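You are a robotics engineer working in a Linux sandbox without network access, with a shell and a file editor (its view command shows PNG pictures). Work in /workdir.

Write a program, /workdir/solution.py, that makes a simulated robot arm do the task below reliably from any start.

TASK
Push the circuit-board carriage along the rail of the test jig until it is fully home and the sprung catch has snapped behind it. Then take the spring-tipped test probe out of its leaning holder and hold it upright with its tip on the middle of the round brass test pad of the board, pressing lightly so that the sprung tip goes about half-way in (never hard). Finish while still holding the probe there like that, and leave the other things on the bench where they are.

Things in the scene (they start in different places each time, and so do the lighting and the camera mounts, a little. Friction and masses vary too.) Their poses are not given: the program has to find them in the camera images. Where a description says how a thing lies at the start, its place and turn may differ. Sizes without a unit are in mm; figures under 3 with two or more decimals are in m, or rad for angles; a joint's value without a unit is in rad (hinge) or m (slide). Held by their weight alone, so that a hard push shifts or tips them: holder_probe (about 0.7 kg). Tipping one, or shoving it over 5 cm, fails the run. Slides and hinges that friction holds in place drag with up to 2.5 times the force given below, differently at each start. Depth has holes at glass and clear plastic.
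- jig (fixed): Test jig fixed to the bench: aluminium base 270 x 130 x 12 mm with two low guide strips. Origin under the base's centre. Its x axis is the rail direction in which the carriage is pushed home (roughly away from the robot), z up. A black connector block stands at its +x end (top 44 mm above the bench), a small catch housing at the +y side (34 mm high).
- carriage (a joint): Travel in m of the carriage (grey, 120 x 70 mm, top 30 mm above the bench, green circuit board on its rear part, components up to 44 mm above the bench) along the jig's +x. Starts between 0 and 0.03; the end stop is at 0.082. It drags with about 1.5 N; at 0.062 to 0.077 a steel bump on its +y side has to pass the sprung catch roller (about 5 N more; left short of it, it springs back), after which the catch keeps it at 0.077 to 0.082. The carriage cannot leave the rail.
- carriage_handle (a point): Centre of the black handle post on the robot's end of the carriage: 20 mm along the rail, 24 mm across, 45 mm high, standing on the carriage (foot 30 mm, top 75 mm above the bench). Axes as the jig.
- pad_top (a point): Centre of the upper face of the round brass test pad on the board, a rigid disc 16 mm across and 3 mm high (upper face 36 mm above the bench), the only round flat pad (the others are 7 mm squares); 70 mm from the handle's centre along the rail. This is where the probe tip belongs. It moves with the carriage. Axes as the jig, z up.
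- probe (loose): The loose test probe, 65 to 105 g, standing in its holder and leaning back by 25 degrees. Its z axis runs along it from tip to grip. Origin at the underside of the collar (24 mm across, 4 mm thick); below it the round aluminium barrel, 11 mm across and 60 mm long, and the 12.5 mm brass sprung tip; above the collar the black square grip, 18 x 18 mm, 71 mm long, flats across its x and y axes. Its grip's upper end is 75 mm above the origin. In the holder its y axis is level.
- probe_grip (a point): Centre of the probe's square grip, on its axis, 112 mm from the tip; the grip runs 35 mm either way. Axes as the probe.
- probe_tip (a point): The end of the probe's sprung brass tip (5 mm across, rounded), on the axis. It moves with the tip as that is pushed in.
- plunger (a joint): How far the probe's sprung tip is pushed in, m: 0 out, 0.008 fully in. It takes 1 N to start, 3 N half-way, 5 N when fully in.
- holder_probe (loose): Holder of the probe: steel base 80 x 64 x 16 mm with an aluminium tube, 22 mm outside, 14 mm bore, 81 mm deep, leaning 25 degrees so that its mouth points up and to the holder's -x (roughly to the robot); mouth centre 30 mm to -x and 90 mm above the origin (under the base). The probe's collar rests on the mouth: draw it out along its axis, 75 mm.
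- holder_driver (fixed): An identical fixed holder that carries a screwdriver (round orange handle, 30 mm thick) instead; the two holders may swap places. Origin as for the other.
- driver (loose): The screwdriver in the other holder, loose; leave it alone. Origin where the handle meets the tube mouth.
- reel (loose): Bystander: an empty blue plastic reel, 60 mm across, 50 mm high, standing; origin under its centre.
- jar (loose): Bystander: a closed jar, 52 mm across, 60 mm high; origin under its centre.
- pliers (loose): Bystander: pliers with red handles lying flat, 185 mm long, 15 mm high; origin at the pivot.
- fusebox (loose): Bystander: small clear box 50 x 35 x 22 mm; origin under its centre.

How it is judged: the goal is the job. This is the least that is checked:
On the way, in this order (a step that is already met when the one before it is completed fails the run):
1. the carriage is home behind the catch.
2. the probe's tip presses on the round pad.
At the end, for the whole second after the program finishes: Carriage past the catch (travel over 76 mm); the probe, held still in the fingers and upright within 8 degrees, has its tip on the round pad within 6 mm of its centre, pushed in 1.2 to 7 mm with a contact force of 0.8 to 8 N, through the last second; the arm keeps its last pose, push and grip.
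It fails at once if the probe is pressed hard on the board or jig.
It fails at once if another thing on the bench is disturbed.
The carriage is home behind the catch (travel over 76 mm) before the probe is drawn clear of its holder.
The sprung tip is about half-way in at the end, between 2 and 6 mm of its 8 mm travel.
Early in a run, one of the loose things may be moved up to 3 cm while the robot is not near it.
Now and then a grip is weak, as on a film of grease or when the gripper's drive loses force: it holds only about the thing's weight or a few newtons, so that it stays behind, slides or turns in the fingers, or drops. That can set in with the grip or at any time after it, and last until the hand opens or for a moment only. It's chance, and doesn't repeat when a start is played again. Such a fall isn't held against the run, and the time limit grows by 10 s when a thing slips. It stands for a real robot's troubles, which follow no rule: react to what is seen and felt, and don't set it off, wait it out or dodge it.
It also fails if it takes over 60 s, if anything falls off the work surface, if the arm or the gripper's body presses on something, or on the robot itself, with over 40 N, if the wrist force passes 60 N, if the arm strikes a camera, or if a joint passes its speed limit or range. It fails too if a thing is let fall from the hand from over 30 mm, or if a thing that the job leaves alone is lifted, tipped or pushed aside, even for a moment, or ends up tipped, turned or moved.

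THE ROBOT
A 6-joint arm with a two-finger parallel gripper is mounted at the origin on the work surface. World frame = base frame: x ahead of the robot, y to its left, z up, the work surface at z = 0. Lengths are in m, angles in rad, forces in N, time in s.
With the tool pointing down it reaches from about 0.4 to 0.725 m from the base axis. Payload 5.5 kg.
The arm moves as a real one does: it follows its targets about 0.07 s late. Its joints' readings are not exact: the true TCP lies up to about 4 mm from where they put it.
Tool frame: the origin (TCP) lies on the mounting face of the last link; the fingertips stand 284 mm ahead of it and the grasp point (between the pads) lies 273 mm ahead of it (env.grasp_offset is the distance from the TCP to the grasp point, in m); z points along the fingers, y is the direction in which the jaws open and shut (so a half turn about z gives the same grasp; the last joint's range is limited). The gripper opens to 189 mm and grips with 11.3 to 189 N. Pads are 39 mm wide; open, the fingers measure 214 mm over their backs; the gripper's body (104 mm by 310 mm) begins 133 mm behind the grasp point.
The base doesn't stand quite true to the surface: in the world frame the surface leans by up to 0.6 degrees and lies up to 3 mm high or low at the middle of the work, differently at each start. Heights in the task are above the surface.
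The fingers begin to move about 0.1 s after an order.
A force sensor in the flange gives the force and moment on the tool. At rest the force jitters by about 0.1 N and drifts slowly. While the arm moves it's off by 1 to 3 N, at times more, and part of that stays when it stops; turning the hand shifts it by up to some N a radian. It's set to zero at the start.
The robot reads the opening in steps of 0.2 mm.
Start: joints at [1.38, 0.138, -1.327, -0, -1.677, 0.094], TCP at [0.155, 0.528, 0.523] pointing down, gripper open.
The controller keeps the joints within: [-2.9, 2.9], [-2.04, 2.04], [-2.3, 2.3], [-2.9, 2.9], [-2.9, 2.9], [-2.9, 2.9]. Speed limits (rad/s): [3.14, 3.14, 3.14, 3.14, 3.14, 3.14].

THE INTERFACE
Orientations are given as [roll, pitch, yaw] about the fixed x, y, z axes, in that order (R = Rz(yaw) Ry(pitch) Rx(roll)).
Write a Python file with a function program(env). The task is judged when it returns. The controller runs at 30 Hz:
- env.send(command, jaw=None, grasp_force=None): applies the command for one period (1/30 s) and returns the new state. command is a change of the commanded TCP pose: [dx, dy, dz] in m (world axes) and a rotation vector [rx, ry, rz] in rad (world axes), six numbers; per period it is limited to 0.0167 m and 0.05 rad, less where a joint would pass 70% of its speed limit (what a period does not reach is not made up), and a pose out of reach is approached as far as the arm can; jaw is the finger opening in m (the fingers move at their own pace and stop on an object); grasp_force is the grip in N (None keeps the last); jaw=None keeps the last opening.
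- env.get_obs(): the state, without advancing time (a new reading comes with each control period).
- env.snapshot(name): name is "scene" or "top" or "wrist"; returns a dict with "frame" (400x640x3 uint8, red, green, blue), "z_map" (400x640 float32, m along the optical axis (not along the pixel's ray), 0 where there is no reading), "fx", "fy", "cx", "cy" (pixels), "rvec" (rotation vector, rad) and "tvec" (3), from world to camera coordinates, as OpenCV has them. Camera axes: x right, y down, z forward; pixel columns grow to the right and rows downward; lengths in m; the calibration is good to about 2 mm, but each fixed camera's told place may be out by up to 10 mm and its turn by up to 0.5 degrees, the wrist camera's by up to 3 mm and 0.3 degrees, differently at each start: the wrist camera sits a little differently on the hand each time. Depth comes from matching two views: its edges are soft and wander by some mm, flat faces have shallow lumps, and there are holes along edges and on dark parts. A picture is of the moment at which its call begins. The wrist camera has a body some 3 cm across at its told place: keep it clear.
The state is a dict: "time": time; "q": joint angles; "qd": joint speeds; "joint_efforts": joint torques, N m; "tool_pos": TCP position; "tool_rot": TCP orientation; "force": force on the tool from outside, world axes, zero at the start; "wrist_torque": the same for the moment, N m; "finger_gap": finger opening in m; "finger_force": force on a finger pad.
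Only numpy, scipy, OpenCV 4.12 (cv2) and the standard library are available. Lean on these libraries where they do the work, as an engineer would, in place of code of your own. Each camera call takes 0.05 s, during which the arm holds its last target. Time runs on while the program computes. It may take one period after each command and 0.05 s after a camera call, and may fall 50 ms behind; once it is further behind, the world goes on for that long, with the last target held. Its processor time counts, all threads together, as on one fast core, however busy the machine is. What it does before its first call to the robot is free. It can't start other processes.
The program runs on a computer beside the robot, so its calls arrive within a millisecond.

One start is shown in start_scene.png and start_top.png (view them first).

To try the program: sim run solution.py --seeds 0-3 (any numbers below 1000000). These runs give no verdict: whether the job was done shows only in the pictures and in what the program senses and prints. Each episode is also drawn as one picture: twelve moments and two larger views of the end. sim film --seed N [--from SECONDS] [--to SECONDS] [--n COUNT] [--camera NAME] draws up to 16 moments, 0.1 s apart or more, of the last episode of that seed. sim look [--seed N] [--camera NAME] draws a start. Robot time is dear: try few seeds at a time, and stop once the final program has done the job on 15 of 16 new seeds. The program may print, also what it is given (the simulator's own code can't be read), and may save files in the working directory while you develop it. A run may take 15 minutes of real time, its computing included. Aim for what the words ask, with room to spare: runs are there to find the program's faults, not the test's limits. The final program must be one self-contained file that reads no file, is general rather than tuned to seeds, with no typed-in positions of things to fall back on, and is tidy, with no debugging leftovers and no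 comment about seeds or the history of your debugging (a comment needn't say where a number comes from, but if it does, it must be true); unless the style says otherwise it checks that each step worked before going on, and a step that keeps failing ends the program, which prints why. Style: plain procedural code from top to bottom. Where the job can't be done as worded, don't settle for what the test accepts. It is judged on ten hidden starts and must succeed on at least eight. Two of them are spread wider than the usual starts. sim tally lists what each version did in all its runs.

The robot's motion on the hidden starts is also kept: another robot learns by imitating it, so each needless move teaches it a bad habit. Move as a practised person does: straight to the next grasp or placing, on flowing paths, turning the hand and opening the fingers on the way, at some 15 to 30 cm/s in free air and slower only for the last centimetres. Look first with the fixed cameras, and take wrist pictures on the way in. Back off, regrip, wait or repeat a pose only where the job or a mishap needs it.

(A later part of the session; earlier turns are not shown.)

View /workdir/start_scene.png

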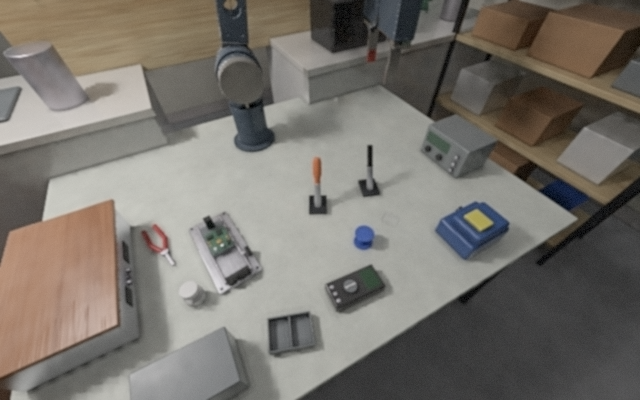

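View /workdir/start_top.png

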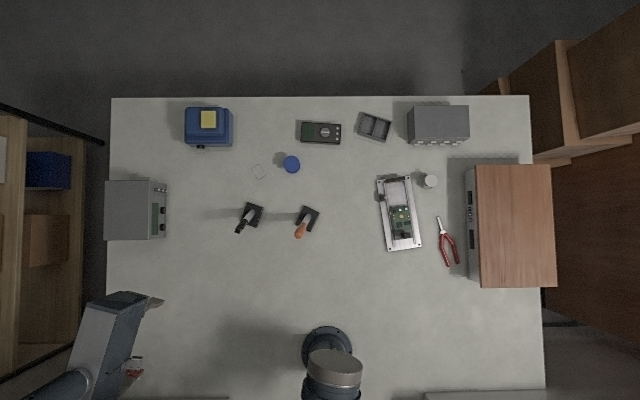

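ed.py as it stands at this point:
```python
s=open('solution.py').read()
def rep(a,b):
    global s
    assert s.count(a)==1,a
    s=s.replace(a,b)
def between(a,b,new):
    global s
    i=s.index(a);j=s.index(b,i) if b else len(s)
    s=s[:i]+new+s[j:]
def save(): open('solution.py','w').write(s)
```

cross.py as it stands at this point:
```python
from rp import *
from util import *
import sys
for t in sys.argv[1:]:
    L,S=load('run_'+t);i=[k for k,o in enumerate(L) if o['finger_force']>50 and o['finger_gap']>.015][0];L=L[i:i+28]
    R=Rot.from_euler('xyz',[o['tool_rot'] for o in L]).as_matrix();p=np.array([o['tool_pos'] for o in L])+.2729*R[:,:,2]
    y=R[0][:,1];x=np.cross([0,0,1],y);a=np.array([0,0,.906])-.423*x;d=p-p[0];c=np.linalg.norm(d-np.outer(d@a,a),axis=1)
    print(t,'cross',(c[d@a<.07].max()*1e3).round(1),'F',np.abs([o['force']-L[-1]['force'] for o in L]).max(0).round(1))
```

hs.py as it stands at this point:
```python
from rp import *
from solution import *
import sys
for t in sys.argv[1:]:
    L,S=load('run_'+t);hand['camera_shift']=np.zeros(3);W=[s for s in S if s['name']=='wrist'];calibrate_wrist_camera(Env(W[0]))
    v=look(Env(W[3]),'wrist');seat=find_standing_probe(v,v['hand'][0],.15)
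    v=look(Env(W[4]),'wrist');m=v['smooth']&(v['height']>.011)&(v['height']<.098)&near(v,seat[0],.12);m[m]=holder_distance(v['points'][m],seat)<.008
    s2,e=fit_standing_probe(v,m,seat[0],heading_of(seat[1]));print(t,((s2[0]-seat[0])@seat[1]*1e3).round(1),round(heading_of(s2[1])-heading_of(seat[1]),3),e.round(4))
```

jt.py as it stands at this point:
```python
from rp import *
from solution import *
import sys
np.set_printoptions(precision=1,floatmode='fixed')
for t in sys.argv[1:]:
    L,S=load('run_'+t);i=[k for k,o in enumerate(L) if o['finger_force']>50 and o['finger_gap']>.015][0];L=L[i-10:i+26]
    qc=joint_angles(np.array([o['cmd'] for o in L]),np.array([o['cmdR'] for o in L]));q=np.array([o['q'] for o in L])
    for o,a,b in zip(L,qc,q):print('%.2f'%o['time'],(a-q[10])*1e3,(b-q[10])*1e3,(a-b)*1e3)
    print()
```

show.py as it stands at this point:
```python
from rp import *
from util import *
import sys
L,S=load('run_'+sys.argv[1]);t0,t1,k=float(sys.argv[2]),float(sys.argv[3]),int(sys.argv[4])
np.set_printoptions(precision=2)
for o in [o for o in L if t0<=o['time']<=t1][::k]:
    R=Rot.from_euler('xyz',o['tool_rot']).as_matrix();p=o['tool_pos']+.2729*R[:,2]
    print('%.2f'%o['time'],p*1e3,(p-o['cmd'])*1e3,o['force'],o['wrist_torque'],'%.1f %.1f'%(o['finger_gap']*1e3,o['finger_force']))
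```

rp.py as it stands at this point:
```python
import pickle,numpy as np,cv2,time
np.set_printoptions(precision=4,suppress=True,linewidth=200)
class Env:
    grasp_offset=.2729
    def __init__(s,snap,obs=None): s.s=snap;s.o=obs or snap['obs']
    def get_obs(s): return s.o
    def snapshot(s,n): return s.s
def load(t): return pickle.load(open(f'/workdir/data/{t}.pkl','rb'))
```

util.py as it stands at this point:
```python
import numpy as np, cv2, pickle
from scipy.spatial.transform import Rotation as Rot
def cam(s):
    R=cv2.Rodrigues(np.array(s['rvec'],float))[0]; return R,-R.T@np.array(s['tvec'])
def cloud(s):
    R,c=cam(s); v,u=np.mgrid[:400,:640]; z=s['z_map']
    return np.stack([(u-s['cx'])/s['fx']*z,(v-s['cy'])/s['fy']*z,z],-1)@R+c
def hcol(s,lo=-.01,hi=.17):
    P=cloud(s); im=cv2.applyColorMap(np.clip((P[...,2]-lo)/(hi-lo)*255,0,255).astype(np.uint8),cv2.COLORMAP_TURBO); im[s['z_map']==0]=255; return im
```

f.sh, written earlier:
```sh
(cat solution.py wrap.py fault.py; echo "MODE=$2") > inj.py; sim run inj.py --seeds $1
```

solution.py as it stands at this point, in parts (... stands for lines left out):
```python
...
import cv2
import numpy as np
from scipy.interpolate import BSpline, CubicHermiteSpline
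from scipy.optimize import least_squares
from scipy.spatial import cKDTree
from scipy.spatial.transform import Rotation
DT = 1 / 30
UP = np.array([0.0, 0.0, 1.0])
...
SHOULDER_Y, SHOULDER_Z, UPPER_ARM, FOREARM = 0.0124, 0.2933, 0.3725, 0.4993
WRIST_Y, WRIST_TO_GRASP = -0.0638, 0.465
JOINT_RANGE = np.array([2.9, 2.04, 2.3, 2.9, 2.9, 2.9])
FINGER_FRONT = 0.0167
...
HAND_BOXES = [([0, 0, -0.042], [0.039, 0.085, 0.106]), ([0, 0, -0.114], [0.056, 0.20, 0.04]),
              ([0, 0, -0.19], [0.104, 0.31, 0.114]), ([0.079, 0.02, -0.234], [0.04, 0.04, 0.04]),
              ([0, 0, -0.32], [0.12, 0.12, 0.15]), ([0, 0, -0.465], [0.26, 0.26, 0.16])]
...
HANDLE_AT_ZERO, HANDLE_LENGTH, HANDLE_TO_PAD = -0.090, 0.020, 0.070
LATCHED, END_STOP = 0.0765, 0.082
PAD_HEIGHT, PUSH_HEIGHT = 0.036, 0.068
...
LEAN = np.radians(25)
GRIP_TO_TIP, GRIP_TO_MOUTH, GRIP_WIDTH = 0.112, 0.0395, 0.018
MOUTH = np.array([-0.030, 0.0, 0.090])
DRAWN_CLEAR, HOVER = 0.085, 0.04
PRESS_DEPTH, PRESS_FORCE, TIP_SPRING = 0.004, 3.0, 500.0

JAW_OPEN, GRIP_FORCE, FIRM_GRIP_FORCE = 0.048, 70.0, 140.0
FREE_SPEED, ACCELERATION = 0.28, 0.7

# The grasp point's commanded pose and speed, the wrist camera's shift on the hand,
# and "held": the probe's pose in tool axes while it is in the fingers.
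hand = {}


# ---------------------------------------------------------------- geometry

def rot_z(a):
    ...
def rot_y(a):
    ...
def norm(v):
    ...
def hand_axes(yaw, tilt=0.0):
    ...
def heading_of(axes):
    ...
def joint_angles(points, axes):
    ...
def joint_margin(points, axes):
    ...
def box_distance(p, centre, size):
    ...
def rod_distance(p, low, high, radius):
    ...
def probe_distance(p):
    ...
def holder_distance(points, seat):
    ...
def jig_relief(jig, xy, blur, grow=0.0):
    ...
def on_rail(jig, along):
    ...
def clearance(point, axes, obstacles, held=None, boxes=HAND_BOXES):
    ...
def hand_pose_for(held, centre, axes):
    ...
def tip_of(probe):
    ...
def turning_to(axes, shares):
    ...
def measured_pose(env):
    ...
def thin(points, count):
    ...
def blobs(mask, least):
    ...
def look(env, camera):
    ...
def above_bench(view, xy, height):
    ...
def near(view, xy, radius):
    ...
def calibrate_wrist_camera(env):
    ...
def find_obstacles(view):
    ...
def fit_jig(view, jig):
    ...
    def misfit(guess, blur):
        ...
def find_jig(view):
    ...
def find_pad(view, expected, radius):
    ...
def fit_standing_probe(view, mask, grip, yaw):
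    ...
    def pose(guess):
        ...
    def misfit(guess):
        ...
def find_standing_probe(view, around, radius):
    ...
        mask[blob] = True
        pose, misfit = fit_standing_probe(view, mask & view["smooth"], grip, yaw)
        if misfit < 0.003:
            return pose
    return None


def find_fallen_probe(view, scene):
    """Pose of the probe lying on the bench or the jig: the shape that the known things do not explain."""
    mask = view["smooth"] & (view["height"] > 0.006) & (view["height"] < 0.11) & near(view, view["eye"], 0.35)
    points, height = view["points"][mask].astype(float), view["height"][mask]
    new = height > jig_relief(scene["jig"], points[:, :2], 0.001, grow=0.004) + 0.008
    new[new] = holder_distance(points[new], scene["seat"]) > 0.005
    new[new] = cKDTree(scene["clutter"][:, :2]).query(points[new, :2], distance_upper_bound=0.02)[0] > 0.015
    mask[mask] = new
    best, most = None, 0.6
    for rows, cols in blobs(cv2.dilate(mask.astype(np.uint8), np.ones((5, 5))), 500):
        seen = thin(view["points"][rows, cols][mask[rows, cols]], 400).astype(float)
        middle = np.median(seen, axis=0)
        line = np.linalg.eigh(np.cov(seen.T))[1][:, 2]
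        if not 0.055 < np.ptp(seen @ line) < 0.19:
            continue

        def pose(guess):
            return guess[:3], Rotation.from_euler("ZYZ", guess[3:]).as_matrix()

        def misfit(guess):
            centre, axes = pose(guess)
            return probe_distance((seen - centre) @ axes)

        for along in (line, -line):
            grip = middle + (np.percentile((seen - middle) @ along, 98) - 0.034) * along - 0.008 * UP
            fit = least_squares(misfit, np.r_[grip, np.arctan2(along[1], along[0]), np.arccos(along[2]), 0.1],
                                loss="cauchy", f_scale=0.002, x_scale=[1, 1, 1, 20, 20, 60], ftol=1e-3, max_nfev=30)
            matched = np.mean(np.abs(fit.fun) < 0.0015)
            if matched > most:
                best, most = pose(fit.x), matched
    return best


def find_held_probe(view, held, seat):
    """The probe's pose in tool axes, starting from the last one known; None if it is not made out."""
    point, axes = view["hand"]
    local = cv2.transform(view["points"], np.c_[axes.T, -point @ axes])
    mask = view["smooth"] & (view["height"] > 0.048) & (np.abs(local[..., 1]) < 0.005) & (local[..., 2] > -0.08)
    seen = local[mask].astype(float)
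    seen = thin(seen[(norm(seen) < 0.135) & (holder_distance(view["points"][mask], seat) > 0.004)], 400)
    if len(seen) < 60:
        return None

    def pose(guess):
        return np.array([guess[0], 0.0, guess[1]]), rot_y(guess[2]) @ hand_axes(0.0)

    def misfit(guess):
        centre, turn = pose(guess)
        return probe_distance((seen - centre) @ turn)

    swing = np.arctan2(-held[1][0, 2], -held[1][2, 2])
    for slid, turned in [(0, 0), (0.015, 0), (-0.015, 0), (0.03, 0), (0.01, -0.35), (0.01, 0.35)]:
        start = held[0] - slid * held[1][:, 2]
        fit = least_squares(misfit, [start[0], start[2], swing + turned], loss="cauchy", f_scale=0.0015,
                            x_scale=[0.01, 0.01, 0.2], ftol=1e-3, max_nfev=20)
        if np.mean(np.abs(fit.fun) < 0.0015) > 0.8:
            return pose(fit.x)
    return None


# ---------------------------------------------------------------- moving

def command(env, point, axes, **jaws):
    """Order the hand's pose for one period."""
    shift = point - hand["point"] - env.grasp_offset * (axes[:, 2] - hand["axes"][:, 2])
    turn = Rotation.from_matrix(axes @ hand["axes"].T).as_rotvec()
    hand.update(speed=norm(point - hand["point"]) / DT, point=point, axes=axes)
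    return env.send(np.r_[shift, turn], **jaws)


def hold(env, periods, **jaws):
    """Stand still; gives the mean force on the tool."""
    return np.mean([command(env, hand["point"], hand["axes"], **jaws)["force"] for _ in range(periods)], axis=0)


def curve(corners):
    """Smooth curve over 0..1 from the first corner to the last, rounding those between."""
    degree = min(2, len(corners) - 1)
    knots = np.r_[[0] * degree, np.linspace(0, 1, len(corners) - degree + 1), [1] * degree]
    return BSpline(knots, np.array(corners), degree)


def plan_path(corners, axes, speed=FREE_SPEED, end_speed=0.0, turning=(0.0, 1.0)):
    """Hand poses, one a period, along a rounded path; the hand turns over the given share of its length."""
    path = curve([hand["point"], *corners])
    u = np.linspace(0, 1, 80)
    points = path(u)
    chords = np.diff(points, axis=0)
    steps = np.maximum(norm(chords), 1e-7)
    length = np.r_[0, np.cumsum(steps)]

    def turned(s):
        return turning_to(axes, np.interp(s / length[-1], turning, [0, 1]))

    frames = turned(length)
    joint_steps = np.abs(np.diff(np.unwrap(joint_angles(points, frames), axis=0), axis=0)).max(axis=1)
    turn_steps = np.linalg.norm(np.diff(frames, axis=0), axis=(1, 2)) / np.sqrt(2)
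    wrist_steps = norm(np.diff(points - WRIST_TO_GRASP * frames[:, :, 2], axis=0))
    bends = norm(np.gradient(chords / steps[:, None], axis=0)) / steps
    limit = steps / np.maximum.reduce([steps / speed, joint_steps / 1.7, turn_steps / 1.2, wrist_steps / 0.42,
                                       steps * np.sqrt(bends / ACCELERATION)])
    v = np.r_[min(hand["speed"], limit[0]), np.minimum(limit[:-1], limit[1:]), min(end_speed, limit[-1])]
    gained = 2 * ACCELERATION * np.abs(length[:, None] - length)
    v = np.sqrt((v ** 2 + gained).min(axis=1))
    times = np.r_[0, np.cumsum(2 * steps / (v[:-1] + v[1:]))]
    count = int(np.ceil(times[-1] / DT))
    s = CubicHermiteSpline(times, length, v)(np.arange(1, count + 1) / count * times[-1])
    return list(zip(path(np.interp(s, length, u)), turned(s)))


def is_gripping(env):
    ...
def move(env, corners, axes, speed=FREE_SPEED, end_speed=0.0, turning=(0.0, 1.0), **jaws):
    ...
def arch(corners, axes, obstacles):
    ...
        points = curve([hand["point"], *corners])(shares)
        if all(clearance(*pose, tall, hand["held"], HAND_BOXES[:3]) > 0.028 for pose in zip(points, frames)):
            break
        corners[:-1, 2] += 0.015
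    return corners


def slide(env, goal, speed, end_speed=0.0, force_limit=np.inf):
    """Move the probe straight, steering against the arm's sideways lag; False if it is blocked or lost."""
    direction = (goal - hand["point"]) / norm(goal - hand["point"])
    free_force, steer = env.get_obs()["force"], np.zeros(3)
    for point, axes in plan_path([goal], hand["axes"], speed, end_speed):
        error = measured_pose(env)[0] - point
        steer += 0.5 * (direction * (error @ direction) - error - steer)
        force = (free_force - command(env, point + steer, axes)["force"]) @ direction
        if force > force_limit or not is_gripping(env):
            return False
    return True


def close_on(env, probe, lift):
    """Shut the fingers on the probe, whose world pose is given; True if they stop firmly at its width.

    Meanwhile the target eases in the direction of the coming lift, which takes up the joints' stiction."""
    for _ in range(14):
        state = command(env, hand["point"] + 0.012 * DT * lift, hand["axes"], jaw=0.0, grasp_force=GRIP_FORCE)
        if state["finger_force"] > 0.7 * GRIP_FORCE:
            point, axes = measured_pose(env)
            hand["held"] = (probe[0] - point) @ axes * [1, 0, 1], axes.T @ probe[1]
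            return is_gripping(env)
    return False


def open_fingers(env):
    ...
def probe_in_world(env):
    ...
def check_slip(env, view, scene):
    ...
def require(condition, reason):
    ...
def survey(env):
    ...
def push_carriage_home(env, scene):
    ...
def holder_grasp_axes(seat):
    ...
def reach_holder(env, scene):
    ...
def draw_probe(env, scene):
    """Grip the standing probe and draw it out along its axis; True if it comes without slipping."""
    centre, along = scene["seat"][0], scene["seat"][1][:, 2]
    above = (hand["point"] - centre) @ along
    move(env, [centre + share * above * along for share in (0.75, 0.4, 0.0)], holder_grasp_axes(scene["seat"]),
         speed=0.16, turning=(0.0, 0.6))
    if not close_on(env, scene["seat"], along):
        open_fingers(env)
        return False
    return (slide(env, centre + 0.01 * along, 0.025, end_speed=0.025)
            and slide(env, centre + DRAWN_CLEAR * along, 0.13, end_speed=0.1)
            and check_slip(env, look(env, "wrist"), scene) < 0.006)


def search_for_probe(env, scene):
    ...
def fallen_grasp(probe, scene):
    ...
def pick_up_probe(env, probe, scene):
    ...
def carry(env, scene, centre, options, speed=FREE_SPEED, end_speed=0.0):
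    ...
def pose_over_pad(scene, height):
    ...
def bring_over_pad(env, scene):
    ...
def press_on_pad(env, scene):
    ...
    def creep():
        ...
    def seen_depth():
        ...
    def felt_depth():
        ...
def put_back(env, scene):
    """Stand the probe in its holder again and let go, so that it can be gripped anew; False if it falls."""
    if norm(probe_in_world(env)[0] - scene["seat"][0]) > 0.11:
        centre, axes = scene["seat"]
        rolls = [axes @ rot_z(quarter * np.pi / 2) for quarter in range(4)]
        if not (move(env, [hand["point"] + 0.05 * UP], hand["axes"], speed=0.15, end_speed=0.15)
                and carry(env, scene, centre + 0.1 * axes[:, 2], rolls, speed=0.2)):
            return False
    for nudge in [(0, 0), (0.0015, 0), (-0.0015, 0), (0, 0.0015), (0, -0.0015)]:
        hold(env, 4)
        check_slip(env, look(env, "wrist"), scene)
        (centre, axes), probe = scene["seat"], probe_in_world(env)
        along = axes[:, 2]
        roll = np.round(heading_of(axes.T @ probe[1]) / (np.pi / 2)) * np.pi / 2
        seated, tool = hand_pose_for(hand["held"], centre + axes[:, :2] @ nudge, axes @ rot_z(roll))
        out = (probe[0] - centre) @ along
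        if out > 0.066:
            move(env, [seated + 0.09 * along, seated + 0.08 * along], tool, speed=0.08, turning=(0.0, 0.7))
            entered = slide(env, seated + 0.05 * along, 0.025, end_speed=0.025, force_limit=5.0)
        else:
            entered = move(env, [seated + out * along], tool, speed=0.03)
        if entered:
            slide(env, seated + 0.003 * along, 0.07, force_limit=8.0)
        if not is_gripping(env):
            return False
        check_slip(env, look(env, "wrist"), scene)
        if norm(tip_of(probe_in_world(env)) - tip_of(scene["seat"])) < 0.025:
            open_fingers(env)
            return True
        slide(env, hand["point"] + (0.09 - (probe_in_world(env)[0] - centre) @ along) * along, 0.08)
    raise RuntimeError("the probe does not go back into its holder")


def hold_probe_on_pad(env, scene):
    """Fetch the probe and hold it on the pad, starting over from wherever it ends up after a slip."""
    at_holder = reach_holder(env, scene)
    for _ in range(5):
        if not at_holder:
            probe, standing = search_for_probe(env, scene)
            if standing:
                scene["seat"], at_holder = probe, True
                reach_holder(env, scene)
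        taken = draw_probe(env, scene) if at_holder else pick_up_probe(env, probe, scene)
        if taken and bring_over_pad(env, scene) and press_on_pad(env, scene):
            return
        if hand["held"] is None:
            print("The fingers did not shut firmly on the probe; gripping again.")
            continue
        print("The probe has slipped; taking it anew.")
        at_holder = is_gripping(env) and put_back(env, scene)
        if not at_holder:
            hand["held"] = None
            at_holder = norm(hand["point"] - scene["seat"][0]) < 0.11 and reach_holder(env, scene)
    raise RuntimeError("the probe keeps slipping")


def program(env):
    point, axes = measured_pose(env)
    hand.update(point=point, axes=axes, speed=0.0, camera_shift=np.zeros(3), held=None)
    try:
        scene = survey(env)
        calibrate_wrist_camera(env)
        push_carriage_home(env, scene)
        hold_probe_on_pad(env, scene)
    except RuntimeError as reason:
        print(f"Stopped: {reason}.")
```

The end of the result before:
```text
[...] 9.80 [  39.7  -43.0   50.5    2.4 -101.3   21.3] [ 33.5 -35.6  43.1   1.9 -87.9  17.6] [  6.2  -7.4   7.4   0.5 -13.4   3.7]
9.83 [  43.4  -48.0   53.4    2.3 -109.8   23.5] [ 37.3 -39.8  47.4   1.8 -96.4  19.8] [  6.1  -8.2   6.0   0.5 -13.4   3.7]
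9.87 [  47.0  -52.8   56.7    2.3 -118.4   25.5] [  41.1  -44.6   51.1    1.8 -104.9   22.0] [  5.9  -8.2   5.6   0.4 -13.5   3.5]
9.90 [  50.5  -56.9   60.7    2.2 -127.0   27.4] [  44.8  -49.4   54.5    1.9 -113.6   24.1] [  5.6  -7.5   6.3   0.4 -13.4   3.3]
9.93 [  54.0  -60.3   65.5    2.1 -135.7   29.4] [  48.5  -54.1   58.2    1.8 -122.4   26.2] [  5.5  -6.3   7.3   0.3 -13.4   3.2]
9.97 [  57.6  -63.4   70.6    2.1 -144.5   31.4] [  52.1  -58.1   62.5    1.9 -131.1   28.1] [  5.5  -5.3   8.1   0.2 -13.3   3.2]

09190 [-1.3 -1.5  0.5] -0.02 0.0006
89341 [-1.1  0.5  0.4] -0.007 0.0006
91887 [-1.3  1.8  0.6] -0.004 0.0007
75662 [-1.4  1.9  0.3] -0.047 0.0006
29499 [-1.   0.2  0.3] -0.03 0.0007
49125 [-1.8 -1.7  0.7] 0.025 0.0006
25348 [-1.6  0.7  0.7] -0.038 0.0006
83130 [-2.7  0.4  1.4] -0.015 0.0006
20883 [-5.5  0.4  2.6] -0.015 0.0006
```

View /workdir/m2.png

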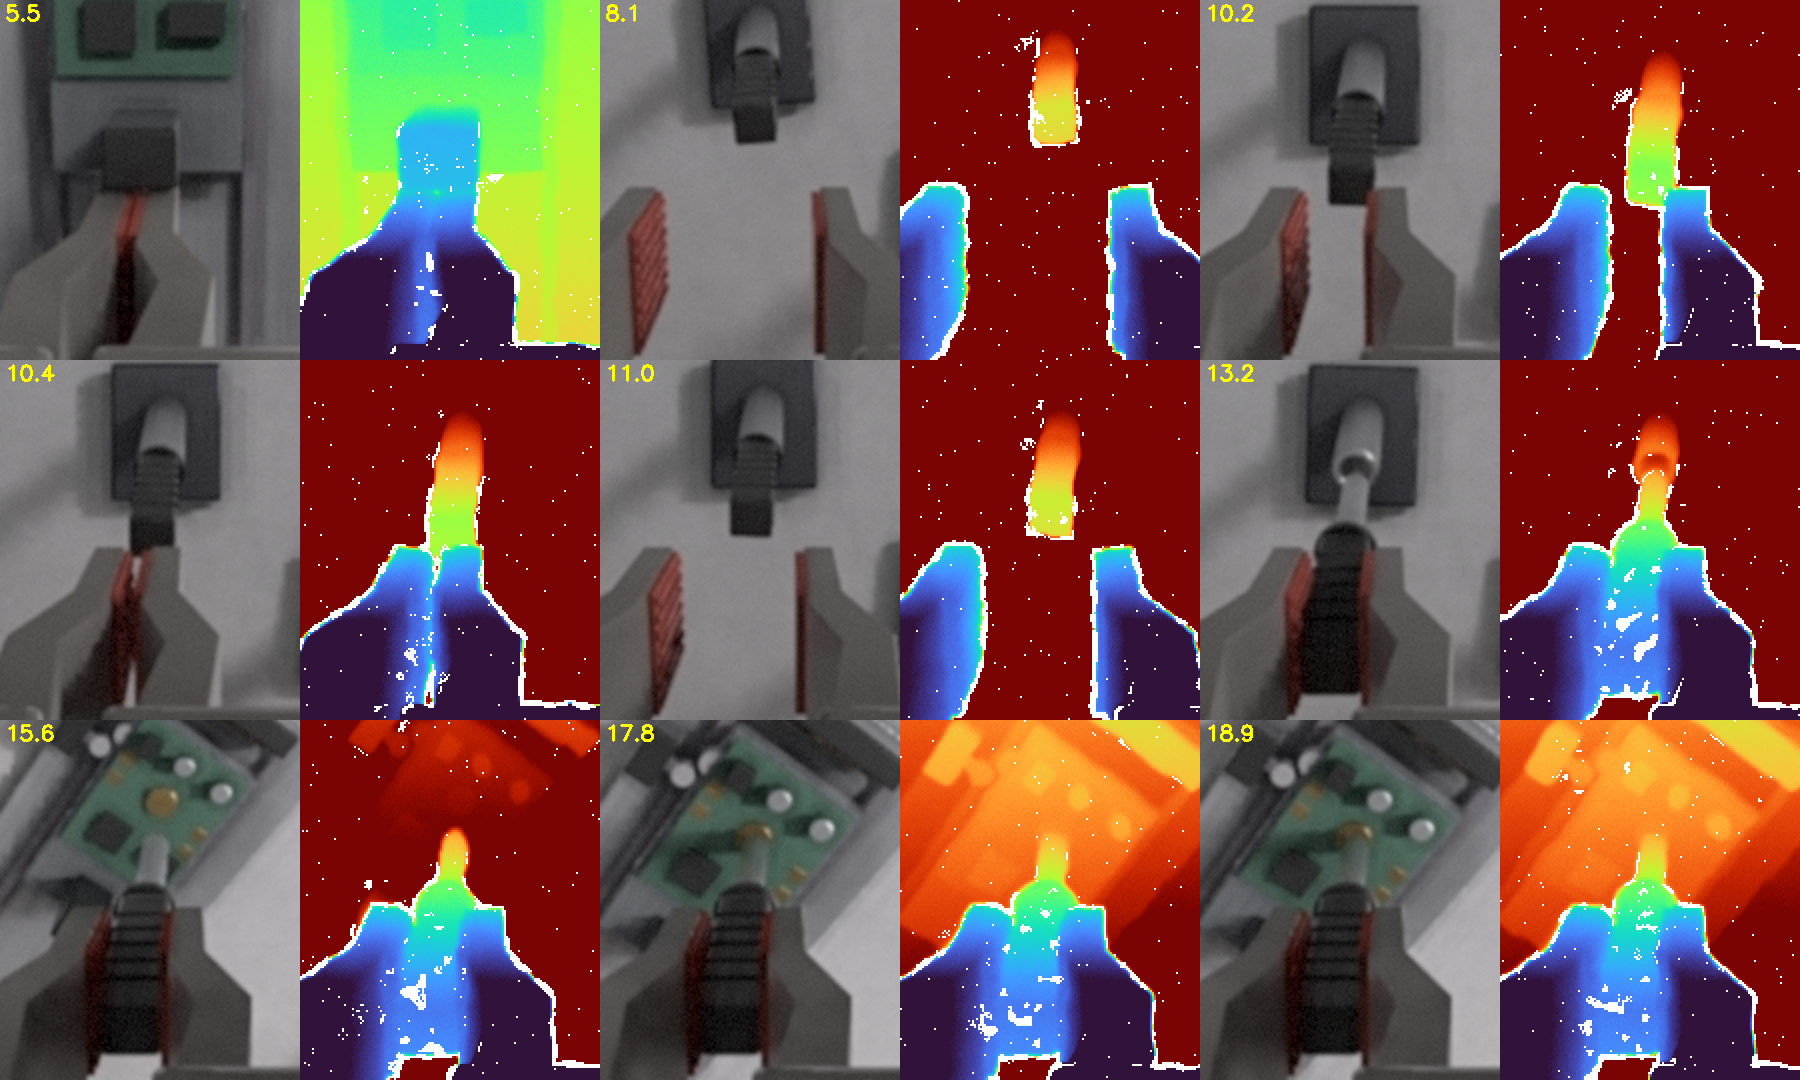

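```bash
cd /workdir; python3 - <<'E'
from ed import *
between("def command(","def hold(",'''def command(env, point, axes, **jaws):
    """Order the hand's pose for one period, offset by the fading trim (shift and rotation vector)."""
    target = point + hand["trim"][:3], cv2.Rodrigues(hand["trim"][3:])[0] @ axes
    last = hand["target"]
    shift = target[0] - last[0] - env.grasp_offset * (target[1][:, 2] - last[1][:, 2])
    turn = Rotation.from_matrix(target[1] @ last[1].T).as_rotvec()
    hand.update(speed=norm(point - hand["point"]) / DT, point=point, axes=axes, target=target, trim=0.75 * hand["trim"])
    return env.send(np.r_[shift, turn], **jaws)


''')
between("def slide(","def close_on(",'''def slide(env, goal, speed, end_speed=0.0, force_limit=np.inf):
    """Move the probe straight, trimming out what sticking joints fall behind; False if it is blocked or lost."""
    direction = (goal - hand["point"]) / norm(goal - hand["point"])
    free_force, trail = env.get_obs()["force"], [hand["point"]] * 3
    for point, axes in plan_path([goal], hand["axes"], speed, end_speed, acceleration=0.3):
        force = (free_force - command(env, point, axes)["force"]) @ direction
        if force > force_limit or not is_gripping(env):
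            return False
        trail.append(point)
        due, (now, now_axes) = (trail[-2] + trail[-3]) / 2, measured_pose(env)
        hand["trim"] += 0.5 * np.r_[due - now, Rotation.from_matrix(axes @ now_axes.T).as_rotvec()]
    return True


''')
rep("end_speed=0.0, turning=(0.0, 1.0)):\n    \"\"\"Hand poses","end_speed=0.0, turning=(0.0, 1.0), acceleration=ACCELERATION):\n    \"\"\"Hand poses")
rep("bends / ACCELERATION","bends / acceleration");rep("2 * ACCELERATION *","2 * acceleration *")
rep("""    return (slide(env, centre + 0.01 * along, 0.025, end_speed=0.025)
            and slide(env""","    return (slide(env")
rep("0.012 * DT * lift","0.01 * DT * lift")
rep("speed=0.0, camera_shift=np.zeros(3), held=None)","speed=0.0, target=(point, axes), trim=np.zeros(6),\n                camera_shift=np.zeros(3), held=None)")
between("# The grasp point's commanded","hand = {}",'''# The hand's state: the grasp point's ordered "point", "axes" and "speed"; the "trim" on that order and the
# "target" last sent with it; the wrist "camera_shift"; and "held", the probe's pose in tool axes or None.
''')
rep("    if len(seen) < 60:","    if len(seen) < 60 or np.sum(norm(seen) < 0.035) < 15:")
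rep("def find_fallen_probe(",'''def refit_holder(view, seat):
    """The probe's seat as the holder alone now shows it."""
    mask = view["smooth"] & (view["height"] > 0.011) & (view["height"] < 0.096) & near(view, seat[0], 0.12)
    mask[mask] = holder_distance(view["points"][mask], seat) < 0.01
    return fit_standing_probe(view, mask, seat[0], heading_of(seat[1]))[0] if mask.sum() > 1000 else seat


def find_fallen_probe(''')
between("    for nudge in","def hold_probe_on_pad",'''    for nudge in [(0, 0), (0.0015, 0), (-0.0015, 0), (0, 0.002), (0, -0.002)]:
        hold(env, 4)
        view = look(env, "wrist")
        scene["seat"] = centre, axes = refit_holder(view, scene["seat"])
        check_slip(env, view, scene)
        probe, along = probe_in_world(env), axes[:, 2]
        roll = np.round(heading_of(axes.T @ probe[1]) / (np.pi / 2)) * np.pi / 2
        seated, tool = hand_pose_for(hand["held"], centre + axes[:, :2] @ nudge, axes @ rot_z(roll))
        if move(env, [seated + ((probe[0] - centre) @ along) * along], tool, speed=0.04):
            slide(env, seated + 0.004 * along, 0.04, force_limit=6.0)
        if not is_gripping(env):
            return False
        check_slip(env, look(env, "wrist"), scene)
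        out = (probe_in_world(env)[0] - centre) @ along
        if out < 0.022:
            open_fingers(env)
            return True
        slide(env, hand["point"] + (DRAWN_CLEAR - out) * along, 0.08)
    raise RuntimeError("the probe does not go back into its holder")


''')
save()
E
sh f.sh 9 "('back',)"; sh f.sh 7 "('open',9,4,.02)"; sh f.sh 6 "('open',62,8,.03)"; python3 cross.py 83130 02972; python3 hs.py 83130 02972
```

```text
seed 9: ran (28.67 s)
  peaks (forces smoothed over 0.04 s; joint_speed as a share of its limit): {'wrist_N': 12.21, 'joint_speed': 0.44}
  printed:
      pad [ 0.6586 -0.1217  0.0361] d 80.9
      t=10.0 slip 1.1 [-2.1281  0.      2.4888] swing 12.9 ff 70
      t=12.1 slip 0.0 [-2.1073  0.      2.4396] swing 12.9 ff 70
      pad [ 0.6609 -0.1202  0.0356] d 2.8
      t=14.2 slip 0.3 [-2.037   0.      2.3919] swing 12.7 ff 70
    Probe on the pad, 0.6 mm off centre and leaning 0.2 degrees; its tip is in by 5.0 mm as seen, 4.0 mm as felt.
    The probe has slipped; taking it anew.
      t=17.5 slip 0.5 [-2.2372  0.      2.4143] swing 13.0 ff 70
      t=20.3 slip 0.6 [-2.239   0.      2.4821] swing 12.7 ff 70
      t=22.0 slip 0.4 [-2.9774  0.      1.4057] swing 14.0 ff 70
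      t=24.1 slip 0.3 [-2.9787  0.      1.5119] swing 13.8 ff 70
      pad [ 0.661  -0.1201  0.0356] d 0.1
      t=26.3 slip 0.3 [-2.917   0.      1.3423] swing 13.9 ff 70
    Probe on the pad, 0.9 mm off centre and leaning 0.1 degrees; its tip is in by 4.4 mm as seen, 3.0 mm as felt.
    log 83130
seed 9 drawn, picture: /workdir/pics/film_22_9.png
1 run
seed 7: ran (20.19 s, 0.06 s of it while the program computed)
  peaks (forces smoothed over 0.04 s; joint_speed as a share of its limit): {'wrist_N': 10.66, 'joint_speed': 0.32}
  printed:
      pad [ 0.6175 -0.1699  0.0372] d 80.8
      t=9.9 slip 36.7 [ 1.6093  0.     38.5347] swing 14.1 ff 70
    The probe has slipped; taking it anew.
      t=10.1 slip 1.1 [ 1.4838  0.     38.6955] swing 13.6 ff 70
      t=11.5 slip 1.3 [ 1.7835  0.     38.5966] swing 14.1 ff 70
      t=13.5 slip 2.2 [-0.3673  0.      1.3592] swing 14.4 ff 70
      t=15.7 slip 0.2 [-0.254   0.      1.4978] swing 14.3 ff 70
      pad [ 0.619  -0.1725  0.0379] d 3.1
      t=17.8 slip 0.2 [-0.324   0.      1.5187] swing 14.3 ff 70
    Probe on the pad, 0.2 mm off centre and leaning 0.0 degrees; its tip is in by 4.3 mm as seen, 4.0 mm as felt.
    log 20883
seed 7 drawn, picture: /workdir/pics/film_23_7.png
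1 run
seed 6: ran (15.33 s, 0.1 s of it while the program computed)
  peaks (forces smoothed over 0.04 s; joint_speed as a share of its limit): {'wrist_N': 10.96, 'joint_speed': 0.35}
  printed:
      pad [ 0.6193 -0.183   0.0401] d 81.5
      t=10.2 slip 0.8 [-2.2918  0.      1.7402] swing 12.8 ff 70
    The probe has slipped; taking it anew.
      fallen (array([ 0.4776, -0.1313,  0.0169]), array([-0.9967,  0.0787, -0.0212]))
    Stopped: the fallen probe lies where the hand cannot grip it.
    log 02972
seed 6 drawn, picture: /workdir/pics/film_24_6.png
1 run
83130 cross 5.6 F [4.4 1.8 7. ]
02972 cross 5.6 F [2.4 2.2 3.9]
83130 [-3.   1.5  1.5] -0.073 0.0006
02972 [-3.7  0.1  1.7] -0.002 0.0007
```

```bash
cd /workdir; python3 jt.py 02972; python3 show.py 02972 9.0 10.2 1; python3 -c "
from rp import *
from util import *
L,S=load('run_02972');s=S[-1];cv2.imwrite('m.png',np.hstack([s['frame'][...,::-1],hcol(s,-.01,.08)]))"
```

View /workdir/m.png

```text
8.93 [-0.3 -1.1 -1.5  1.7 -2.2 -0.2] [  3.8  -7.4   6.0  -3.6 -10.2   1.9] [-4.1  6.3 -7.6  5.3  8.0 -2.1]
8.97 [-0.9  0.5 -2.1  1.7  0.1 -0.5] [ 2.2 -3.9  3.9 -2.9 -5.4  1.1] [-3.1  4.4 -6.0  4.6  5.5 -1.6]
9.00 [-1.1  1.0 -2.3  1.7  0.8 -0.6] [ 1.1 -1.5  2.2 -2.3 -2.1  0.5] [-2.2  2.5 -4.5  4.0  2.9 -1.1]
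9.03 [-0.9  0.5 -2.2  1.7  0.2 -0.5] [ 0.4 -0.2  1.1 -1.8 -0.4  0.2] [-1.3  0.7 -3.3  3.5  0.5 -0.7]
9.07 [-0.8  0.1 -2.0  1.7 -0.5 -0.4] [ 0.0  0.1  0.4 -1.4 -0.0  0.0] [-0.8 -0.0 -2.4  3.1 -0.5 -0.5]
9.10 [-0.6 -0.4 -1.8  1.7 -1.2 -0.3] [-0.0  0.0  0.2 -1.1 -0.0  0.0] [-0.6 -0.4 -2.1  2.7 -1.1 -0.4]
9.13 [-0.4 -0.9 -1.6  1.7 -1.8 -0.3] [-0.0  0.0  0.2 -0.7 -0.0 -0.0] [-0.4 -0.9 -1.8  2.4 -1.8 -0.2]
9.17 [-0.2 -1.3 -1.5  1.7 -2.5 -0.2] [-0.0  0.0  0.1 -0.4 -0.0  0.0] [-0.2 -1.3 -1.6  2.1 -2.4 -0.2]
9.20 [-0.0 -1.8 -1.3  1.7 -3.1 -0.1] [-0.0  0.1  0.0 -0.2 -0.0  0.0] [-0.0 -1.9 -1.3  1.9 -3.1 -0.1]
9.23 [ 0.1 -2.3 -1.1  1.7 -3.8  0.0] [ 0.0  0.0 -0.0 -0.1 -0.0 -0.0] [ 0.1 -2.3 -1.1  1.7 -3.8  0.1]
9.27 [ 0.3 -2.7 -0.9  1.7 -4.4  0.1] [0.0 0.0 0.0 0.0 0.0 0.0] [ 0.3 -2.7 -0.9  1.7 -4.4  0.1]
9.30 [ 0.6 -3.4 -0.7  1.7 -5.4  0.3] [-0.0 -0.1 -0.1 -0.0 -0.4  0.0] [ 0.6 -3.4 -0.6  1.7 -5.0  0.3]
9.33 [ 1.0 -4.6 -0.2  1.7 -7.1  0.5] [-0.1 -0.7 -0.1 -0.0 -1.6  0.0] [ 1.1 -3.9 -0.2  1.7 -5.5  0.5]
9.37 [ 1.7 -6.2  0.4  1.6 -9.3  0.9] [ 0.0 -2.3 -0.1  0.5 -3.9  0.0] [ 1.6 -3.9  0.5  1.1 -5.4  0.8]
9.40 [  2.5  -8.2   1.2   1.6 -12.3   1.3] [-0.0 -4.7 -0.0  1.5 -7.5  0.0] [ 2.5 -3.5  1.3  0.1 -4.8  1.3]
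9.43 [  3.4 -10.7   2.2   1.6 -15.9   1.9] [  0.2  -7.5  -0.0   2.2 -11.5   0.0] [ 3.3 -3.2  2.3 -0.6 -4.4  1.8]
9.47 [  4.6 -13.6   3.5   1.6 -20.1   2.5] [  1.0 -10.2  -0.0   2.4 -15.3   0.0] [ 3.6 -3.3  3.5 -0.8 -4.8  2.5]
9.50 [  6.0 -16.9   4.9   1.6 -25.0   3.2] [  2.3 -12.9  -0.0   2.4 -18.9   0.5] [ 3.7 -4.0  4.9 -0.8 -6.1  2.8]
9.53 [  7.5 -20.6   6.6   1.5 -30.6   4.1] [  4.0 -15.6  -0.0   2.4 -22.7   2.0] [ 3.5 -5.1  6.6 -0.8 -7.9  2.1]
9.57 [  9.2 -24.8   8.5   1.5 -36.8   5.0] [  5.9 -18.6   0.3   2.4 -27.2   3.6] [ 3.3 -6.1  8.2 -0.9 -9.7  1.5]
9.60 [ 11.2 -29.3  10.7   1.4 -43.7   6.1] [  8.0 -22.0   2.2   2.4 -33.1   4.8] [  3.2  -7.2   8.5  -1.0 -10.6   1.3]
9.63 [ 13.3 -34.1  13.2   1.4 -51.3   7.3] [ 10.0 -26.2   5.8   2.4 -39.9   5.8] [  3.3  -7.9   7.4  -1.0 -11.3   1.4]
9.67 [ 15.6 -39.3  16.0   1.3 -59.5   8.6] [ 12.0 -31.1  10.2   2.4 -47.5   6.8] [  3.6  -8.3   5.8  -1.1 -12.0   1.8]
9.70 [ 18.0 -44.7  19.0   1.2 -68.0   9.9] [ 14.2 -36.4  14.5   2.4 -55.5   7.7] [  3.8  -8.2   4.5  -1.3 -12.5   2.2]
9.73 [ 20.5 -49.9  22.1   1.1 -76.6  11.3] [ 16.5 -42.1  18.4   2.4 -63.7   8.8] [  4.0  -7.8   3.7  -1.3 -13.0   2.5]
9.77 [ 23.0 -55.1  25.2   0.9 -85.2  12.7] [ 18.9 -47.7  21.5   2.4 -71.9  10.1] [  4.0  -7.3   3.7  -1.4 -13.3   2.6]
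9.80 [ 25.4 -60.1  28.5   0.8 -93.8  14.1] [ 21.5 -53.1  24.1   2.4 -80.3  11.6] [  4.0  -7.1   4.4  -1.6 -13.5   2.5]
9.83 [  27.9  -65.1   31.9    0.7 -102.4   15.5] [ 24.0 -58.2  26.6   2.4 -89.0  13.2] [  3.9  -6.9   5.3  -1.8 -13.4   2.3]
9.87 [  30.5  -69.9   35.4    0.5 -111.0   17.0] [ 26.6 -63.0  29.3   2.4 -97.8  14.7] [  3.8  -7.0   6.1  -1.9 -13.2   2.2]
9.90 [  33.0  -74.7   39.0    0.3 -119.6   18.4] [  29.2  -67.6   32.5    2.2 -106.7   16.2] [  3.8  -7.1   6.5  -1.8 -12.9   2.2]
9.93 [  35.5  -79.4   42.7    0.2 -128.3   19.9] [  31.7  -72.3   36.2    1.2 -115.4   17.6] [  3.8  -7.0   6.5  -1.0 -12.8   2.3]
9.97 [  38.1  -83.9   46.5   -0.0 -136.9   21.3] [  34.2  -77.0   40.3    0.2 -124.0   18.9] [  3.9  -7.0   6.2  -0.2 -12.9   2.4]
10.00 [  40.7  -88.4   50.4   -0.2 -145.5   22.8] [  36.8  -81.7   44.6   -0.5 -132.4   20.4] [  3.9  -6.7   5.8   0.2 -13.1   2.4]
10.03 [  43.2  -92.6   54.2   -0.4 -153.8   24.3] [  39.3  -86.3   48.8   -0.7 -140.9   21.9] [  3.9  -6.3   5.4   0.3 -12.9   2.4]
10.07 [  45.5  -96.4   57.8   -0.6 -161.4   25.6] [  41.8  -90.8   52.7   -0.7 -149.3   23.4] [  3.7  -5.6   5.1   0.1 -12.2   2.2]
10.10 [  47.6  -99.8   61.1   -0.8 -168.4   26.8] [  44.3  -95.0   56.3   -0.7 -157.3   24.8] [  3.4  -4.8   4.8  -0.1 -11.1   2.1]

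9.00 [439.14 338.78 135.19] [1.63 1.03 4.15] [ 5.02 -4.34  0.27] [-0.41  0.6   0.17] 48.0 0.0
9.03 [439.2  338.63 133.92] [1.82 0.91 2.57] [ 5.12 -4.93 -0.07] [-0.4   0.58  0.17] 48.0 0.0
9.07 [439.01 338.44 133.37] [1.77 0.75 1.72] [ 4.34 -5.33  0.28] [-0.46  0.65  0.16] 48.0 0.0
9.10 [438.85 338.42 133.23] [1.75 0.76 1.28] [ 4.09 -5.63  1.23] [-0.44  0.65  0.17] 48.0 0.0
9.13 [438.71 338.46 133.15] [1.75 0.83 0.89] [ 4.01 -5.43  1.3 ] [-0.43  0.64  0.16] 44.5 0.0
9.17 [438.59 338.52 133.09] [1.76 0.92 0.53] [ 3.9  -5.29  1.76] [-0.42  0.62  0.14] 37.8 0.0
9.20 [438.48 338.54 133.  ] [1.79 0.98 0.14] [ 3.88 -5.46  1.5 ] [-0.41  0.62  0.15] 29.4 0.0
9.23 [438.41 338.59 132.97] [ 1.86  1.06 -0.19] [ 3.98 -5.68  1.93] [-0.72  0.47  0.09] 20.2 1.1
9.27 [438.41 338.62 132.99] [ 2.    1.12 -0.47] [ 3.71 -6.1   2.52] [-0.52  0.46  0.15] 17.6 69.8
9.30 [438.3  338.44 132.96] [ 2.09  0.99 -0.95] [ 5.34 -6.11  0.04] [-0.56  0.31  0.14] 17.6 69.8
9.33 [438.04 338.07 133.2 ] [ 2.17  0.69 -1.47] [ 7.07 -4.68 -0.85] [-0.15 -0.08  0.2 ] 17.6 69.8
9.37 [437.35 337.61 133.84] [ 1.96  0.34 -1.88] [ 7.48 -4.09 -0.15] [-0.1  -0.06  0.21] 17.6 69.8
9.40 [436.26 336.88 134.77] [ 1.48 -0.25 -2.29] [ 6.37 -3.73 -0.14] [0.14 0.14 0.28] 17.6 69.8
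9.43 [435.09 336.06 135.89] [ 1.06 -0.9  -2.82] [ 5.5  -4.52  0.13] [-0.03  0.33  0.27] 17.6 69.8
9.47 [433.96 335.38 137.06] [ 0.81 -1.38 -3.6 ] [ 5.42 -5.06  0.83] [-0.14  0.18  0.22] 17.6 69.8
9.50 [432.75 334.98 138.21] [ 0.63 -1.55 -4.69] [ 6.05 -5.18  0.32] [-0.23  0.01  0.2 ] 17.6 69.8
9.53 [431.37 334.69 139.37] [ 0.41 -1.57 -6.08] [ 6.35 -4.57  1.56] [-0.21 -0.03  0.18] 17.6 69.8
9.57 [429.87 334.39 140.84] [ 0.19 -1.58 -7.45] [ 5.3  -4.64 -3.06] [-0.32  0.44  0.19] 17.6 69.8
9.60 [428.5  334.28 143.35] [ 0.25 -1.36 -8.09] [ 3.84 -5.49 -2.59] [-0.47  0.69  0.16] 17.6 69.8
9.63 [427.48 334.54 147.09] [ 0.8  -0.75 -7.79] [ 4.34 -5.69 -2.32] [-0.45  0.73  0.17] 17.6 69.8
9.67 [426.57 334.94 151.61] [ 1.6   0.03 -7.01] [ 4.24 -6.79 -1.53] [-1.11  1.09  0.01] 17.6 69.8
9.70 [425.45 335.22 156.34] [ 2.26  0.72 -6.19] [ 3.19 -4.93 -0.98] [-0.45  1.28  0.19] 17.6 69.8
9.73 [424.16 335.32 160.95] [ 2.74  1.22 -5.49] [ 2.74 -4.71  0.87] [-0.39  0.86  0.17] 17.6 69.8
9.77 [422.48 335.14 165.11] [ 2.84  1.45 -5.24] [ 3.55 -5.32  1.16] [-0.4   0.98  0.18] 17.6 69.8
9.80 [420.53 334.65 168.78] [ 2.67  1.36 -5.48] [ 4.8  -4.82  2.03] [-0.36  0.61  0.15] 17.6 69.8
9.83 [418.41 334.04 172.24] [ 2.32  1.15 -5.92] [ 3.99 -4.96  0.64] [-0.39  0.65  0.19] 17.6 69.8
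9.87 [416.27 333.35 175.62] [ 1.96  0.86 -6.46] [ 3.34 -4.67 -0.82] [-0.42  0.72  0.16] 17.6 69.8
9.90 [414.33 332.74 179.26] [ 1.8   0.66 -6.73] [ 3.08 -3.52 -0.26] [-0.37  0.8   0.19] 17.6 69.8
9.93 [412.84 332.16 183.28] [ 2.09  0.48 -6.61] [ 3.05 -4.89  0.24] [-0.39  0.71  0.17] 17.6 69.8
9.97 [411.49 331.68 187.51] [ 2.52  0.41 -6.29] [ 3.65 -4.69 -0.58] [-0.31  0.66  0.2 ] 17.6 69.8
10.00 [410.11 331.42 191.86] [ 2.91  0.54 -5.85] [ 4.06 -4.92 -0.07] [-0.38  0.62  0.17] 17.6 69.8
10.03 [408.55 331.18 196.08] [ 3.06  0.69 -5.39] [ 4.71 -4.94  1.33] [-0.36  0.62  0.14] 17.6 69.8
10.07 [406.8  330.89 200.01] [ 2.88  0.77 -4.91] [ 3.48 -4.53  2.56] [-0.35  0.65  0.18] 17.6 69.8
10.10 [405.02 330.53 203.6 ] [ 2.54  0.73 -4.48] [ 3.43 -4.93  2.54] [-0.4   0.7   0.15] 17.6 69.8
10.18 [402.32 329.92 209.18] [-0.31  0.46 -1.91] [ 2.7  -4.88  0.68] [-0.35  0.84  0.21] 17.6 69.8
```

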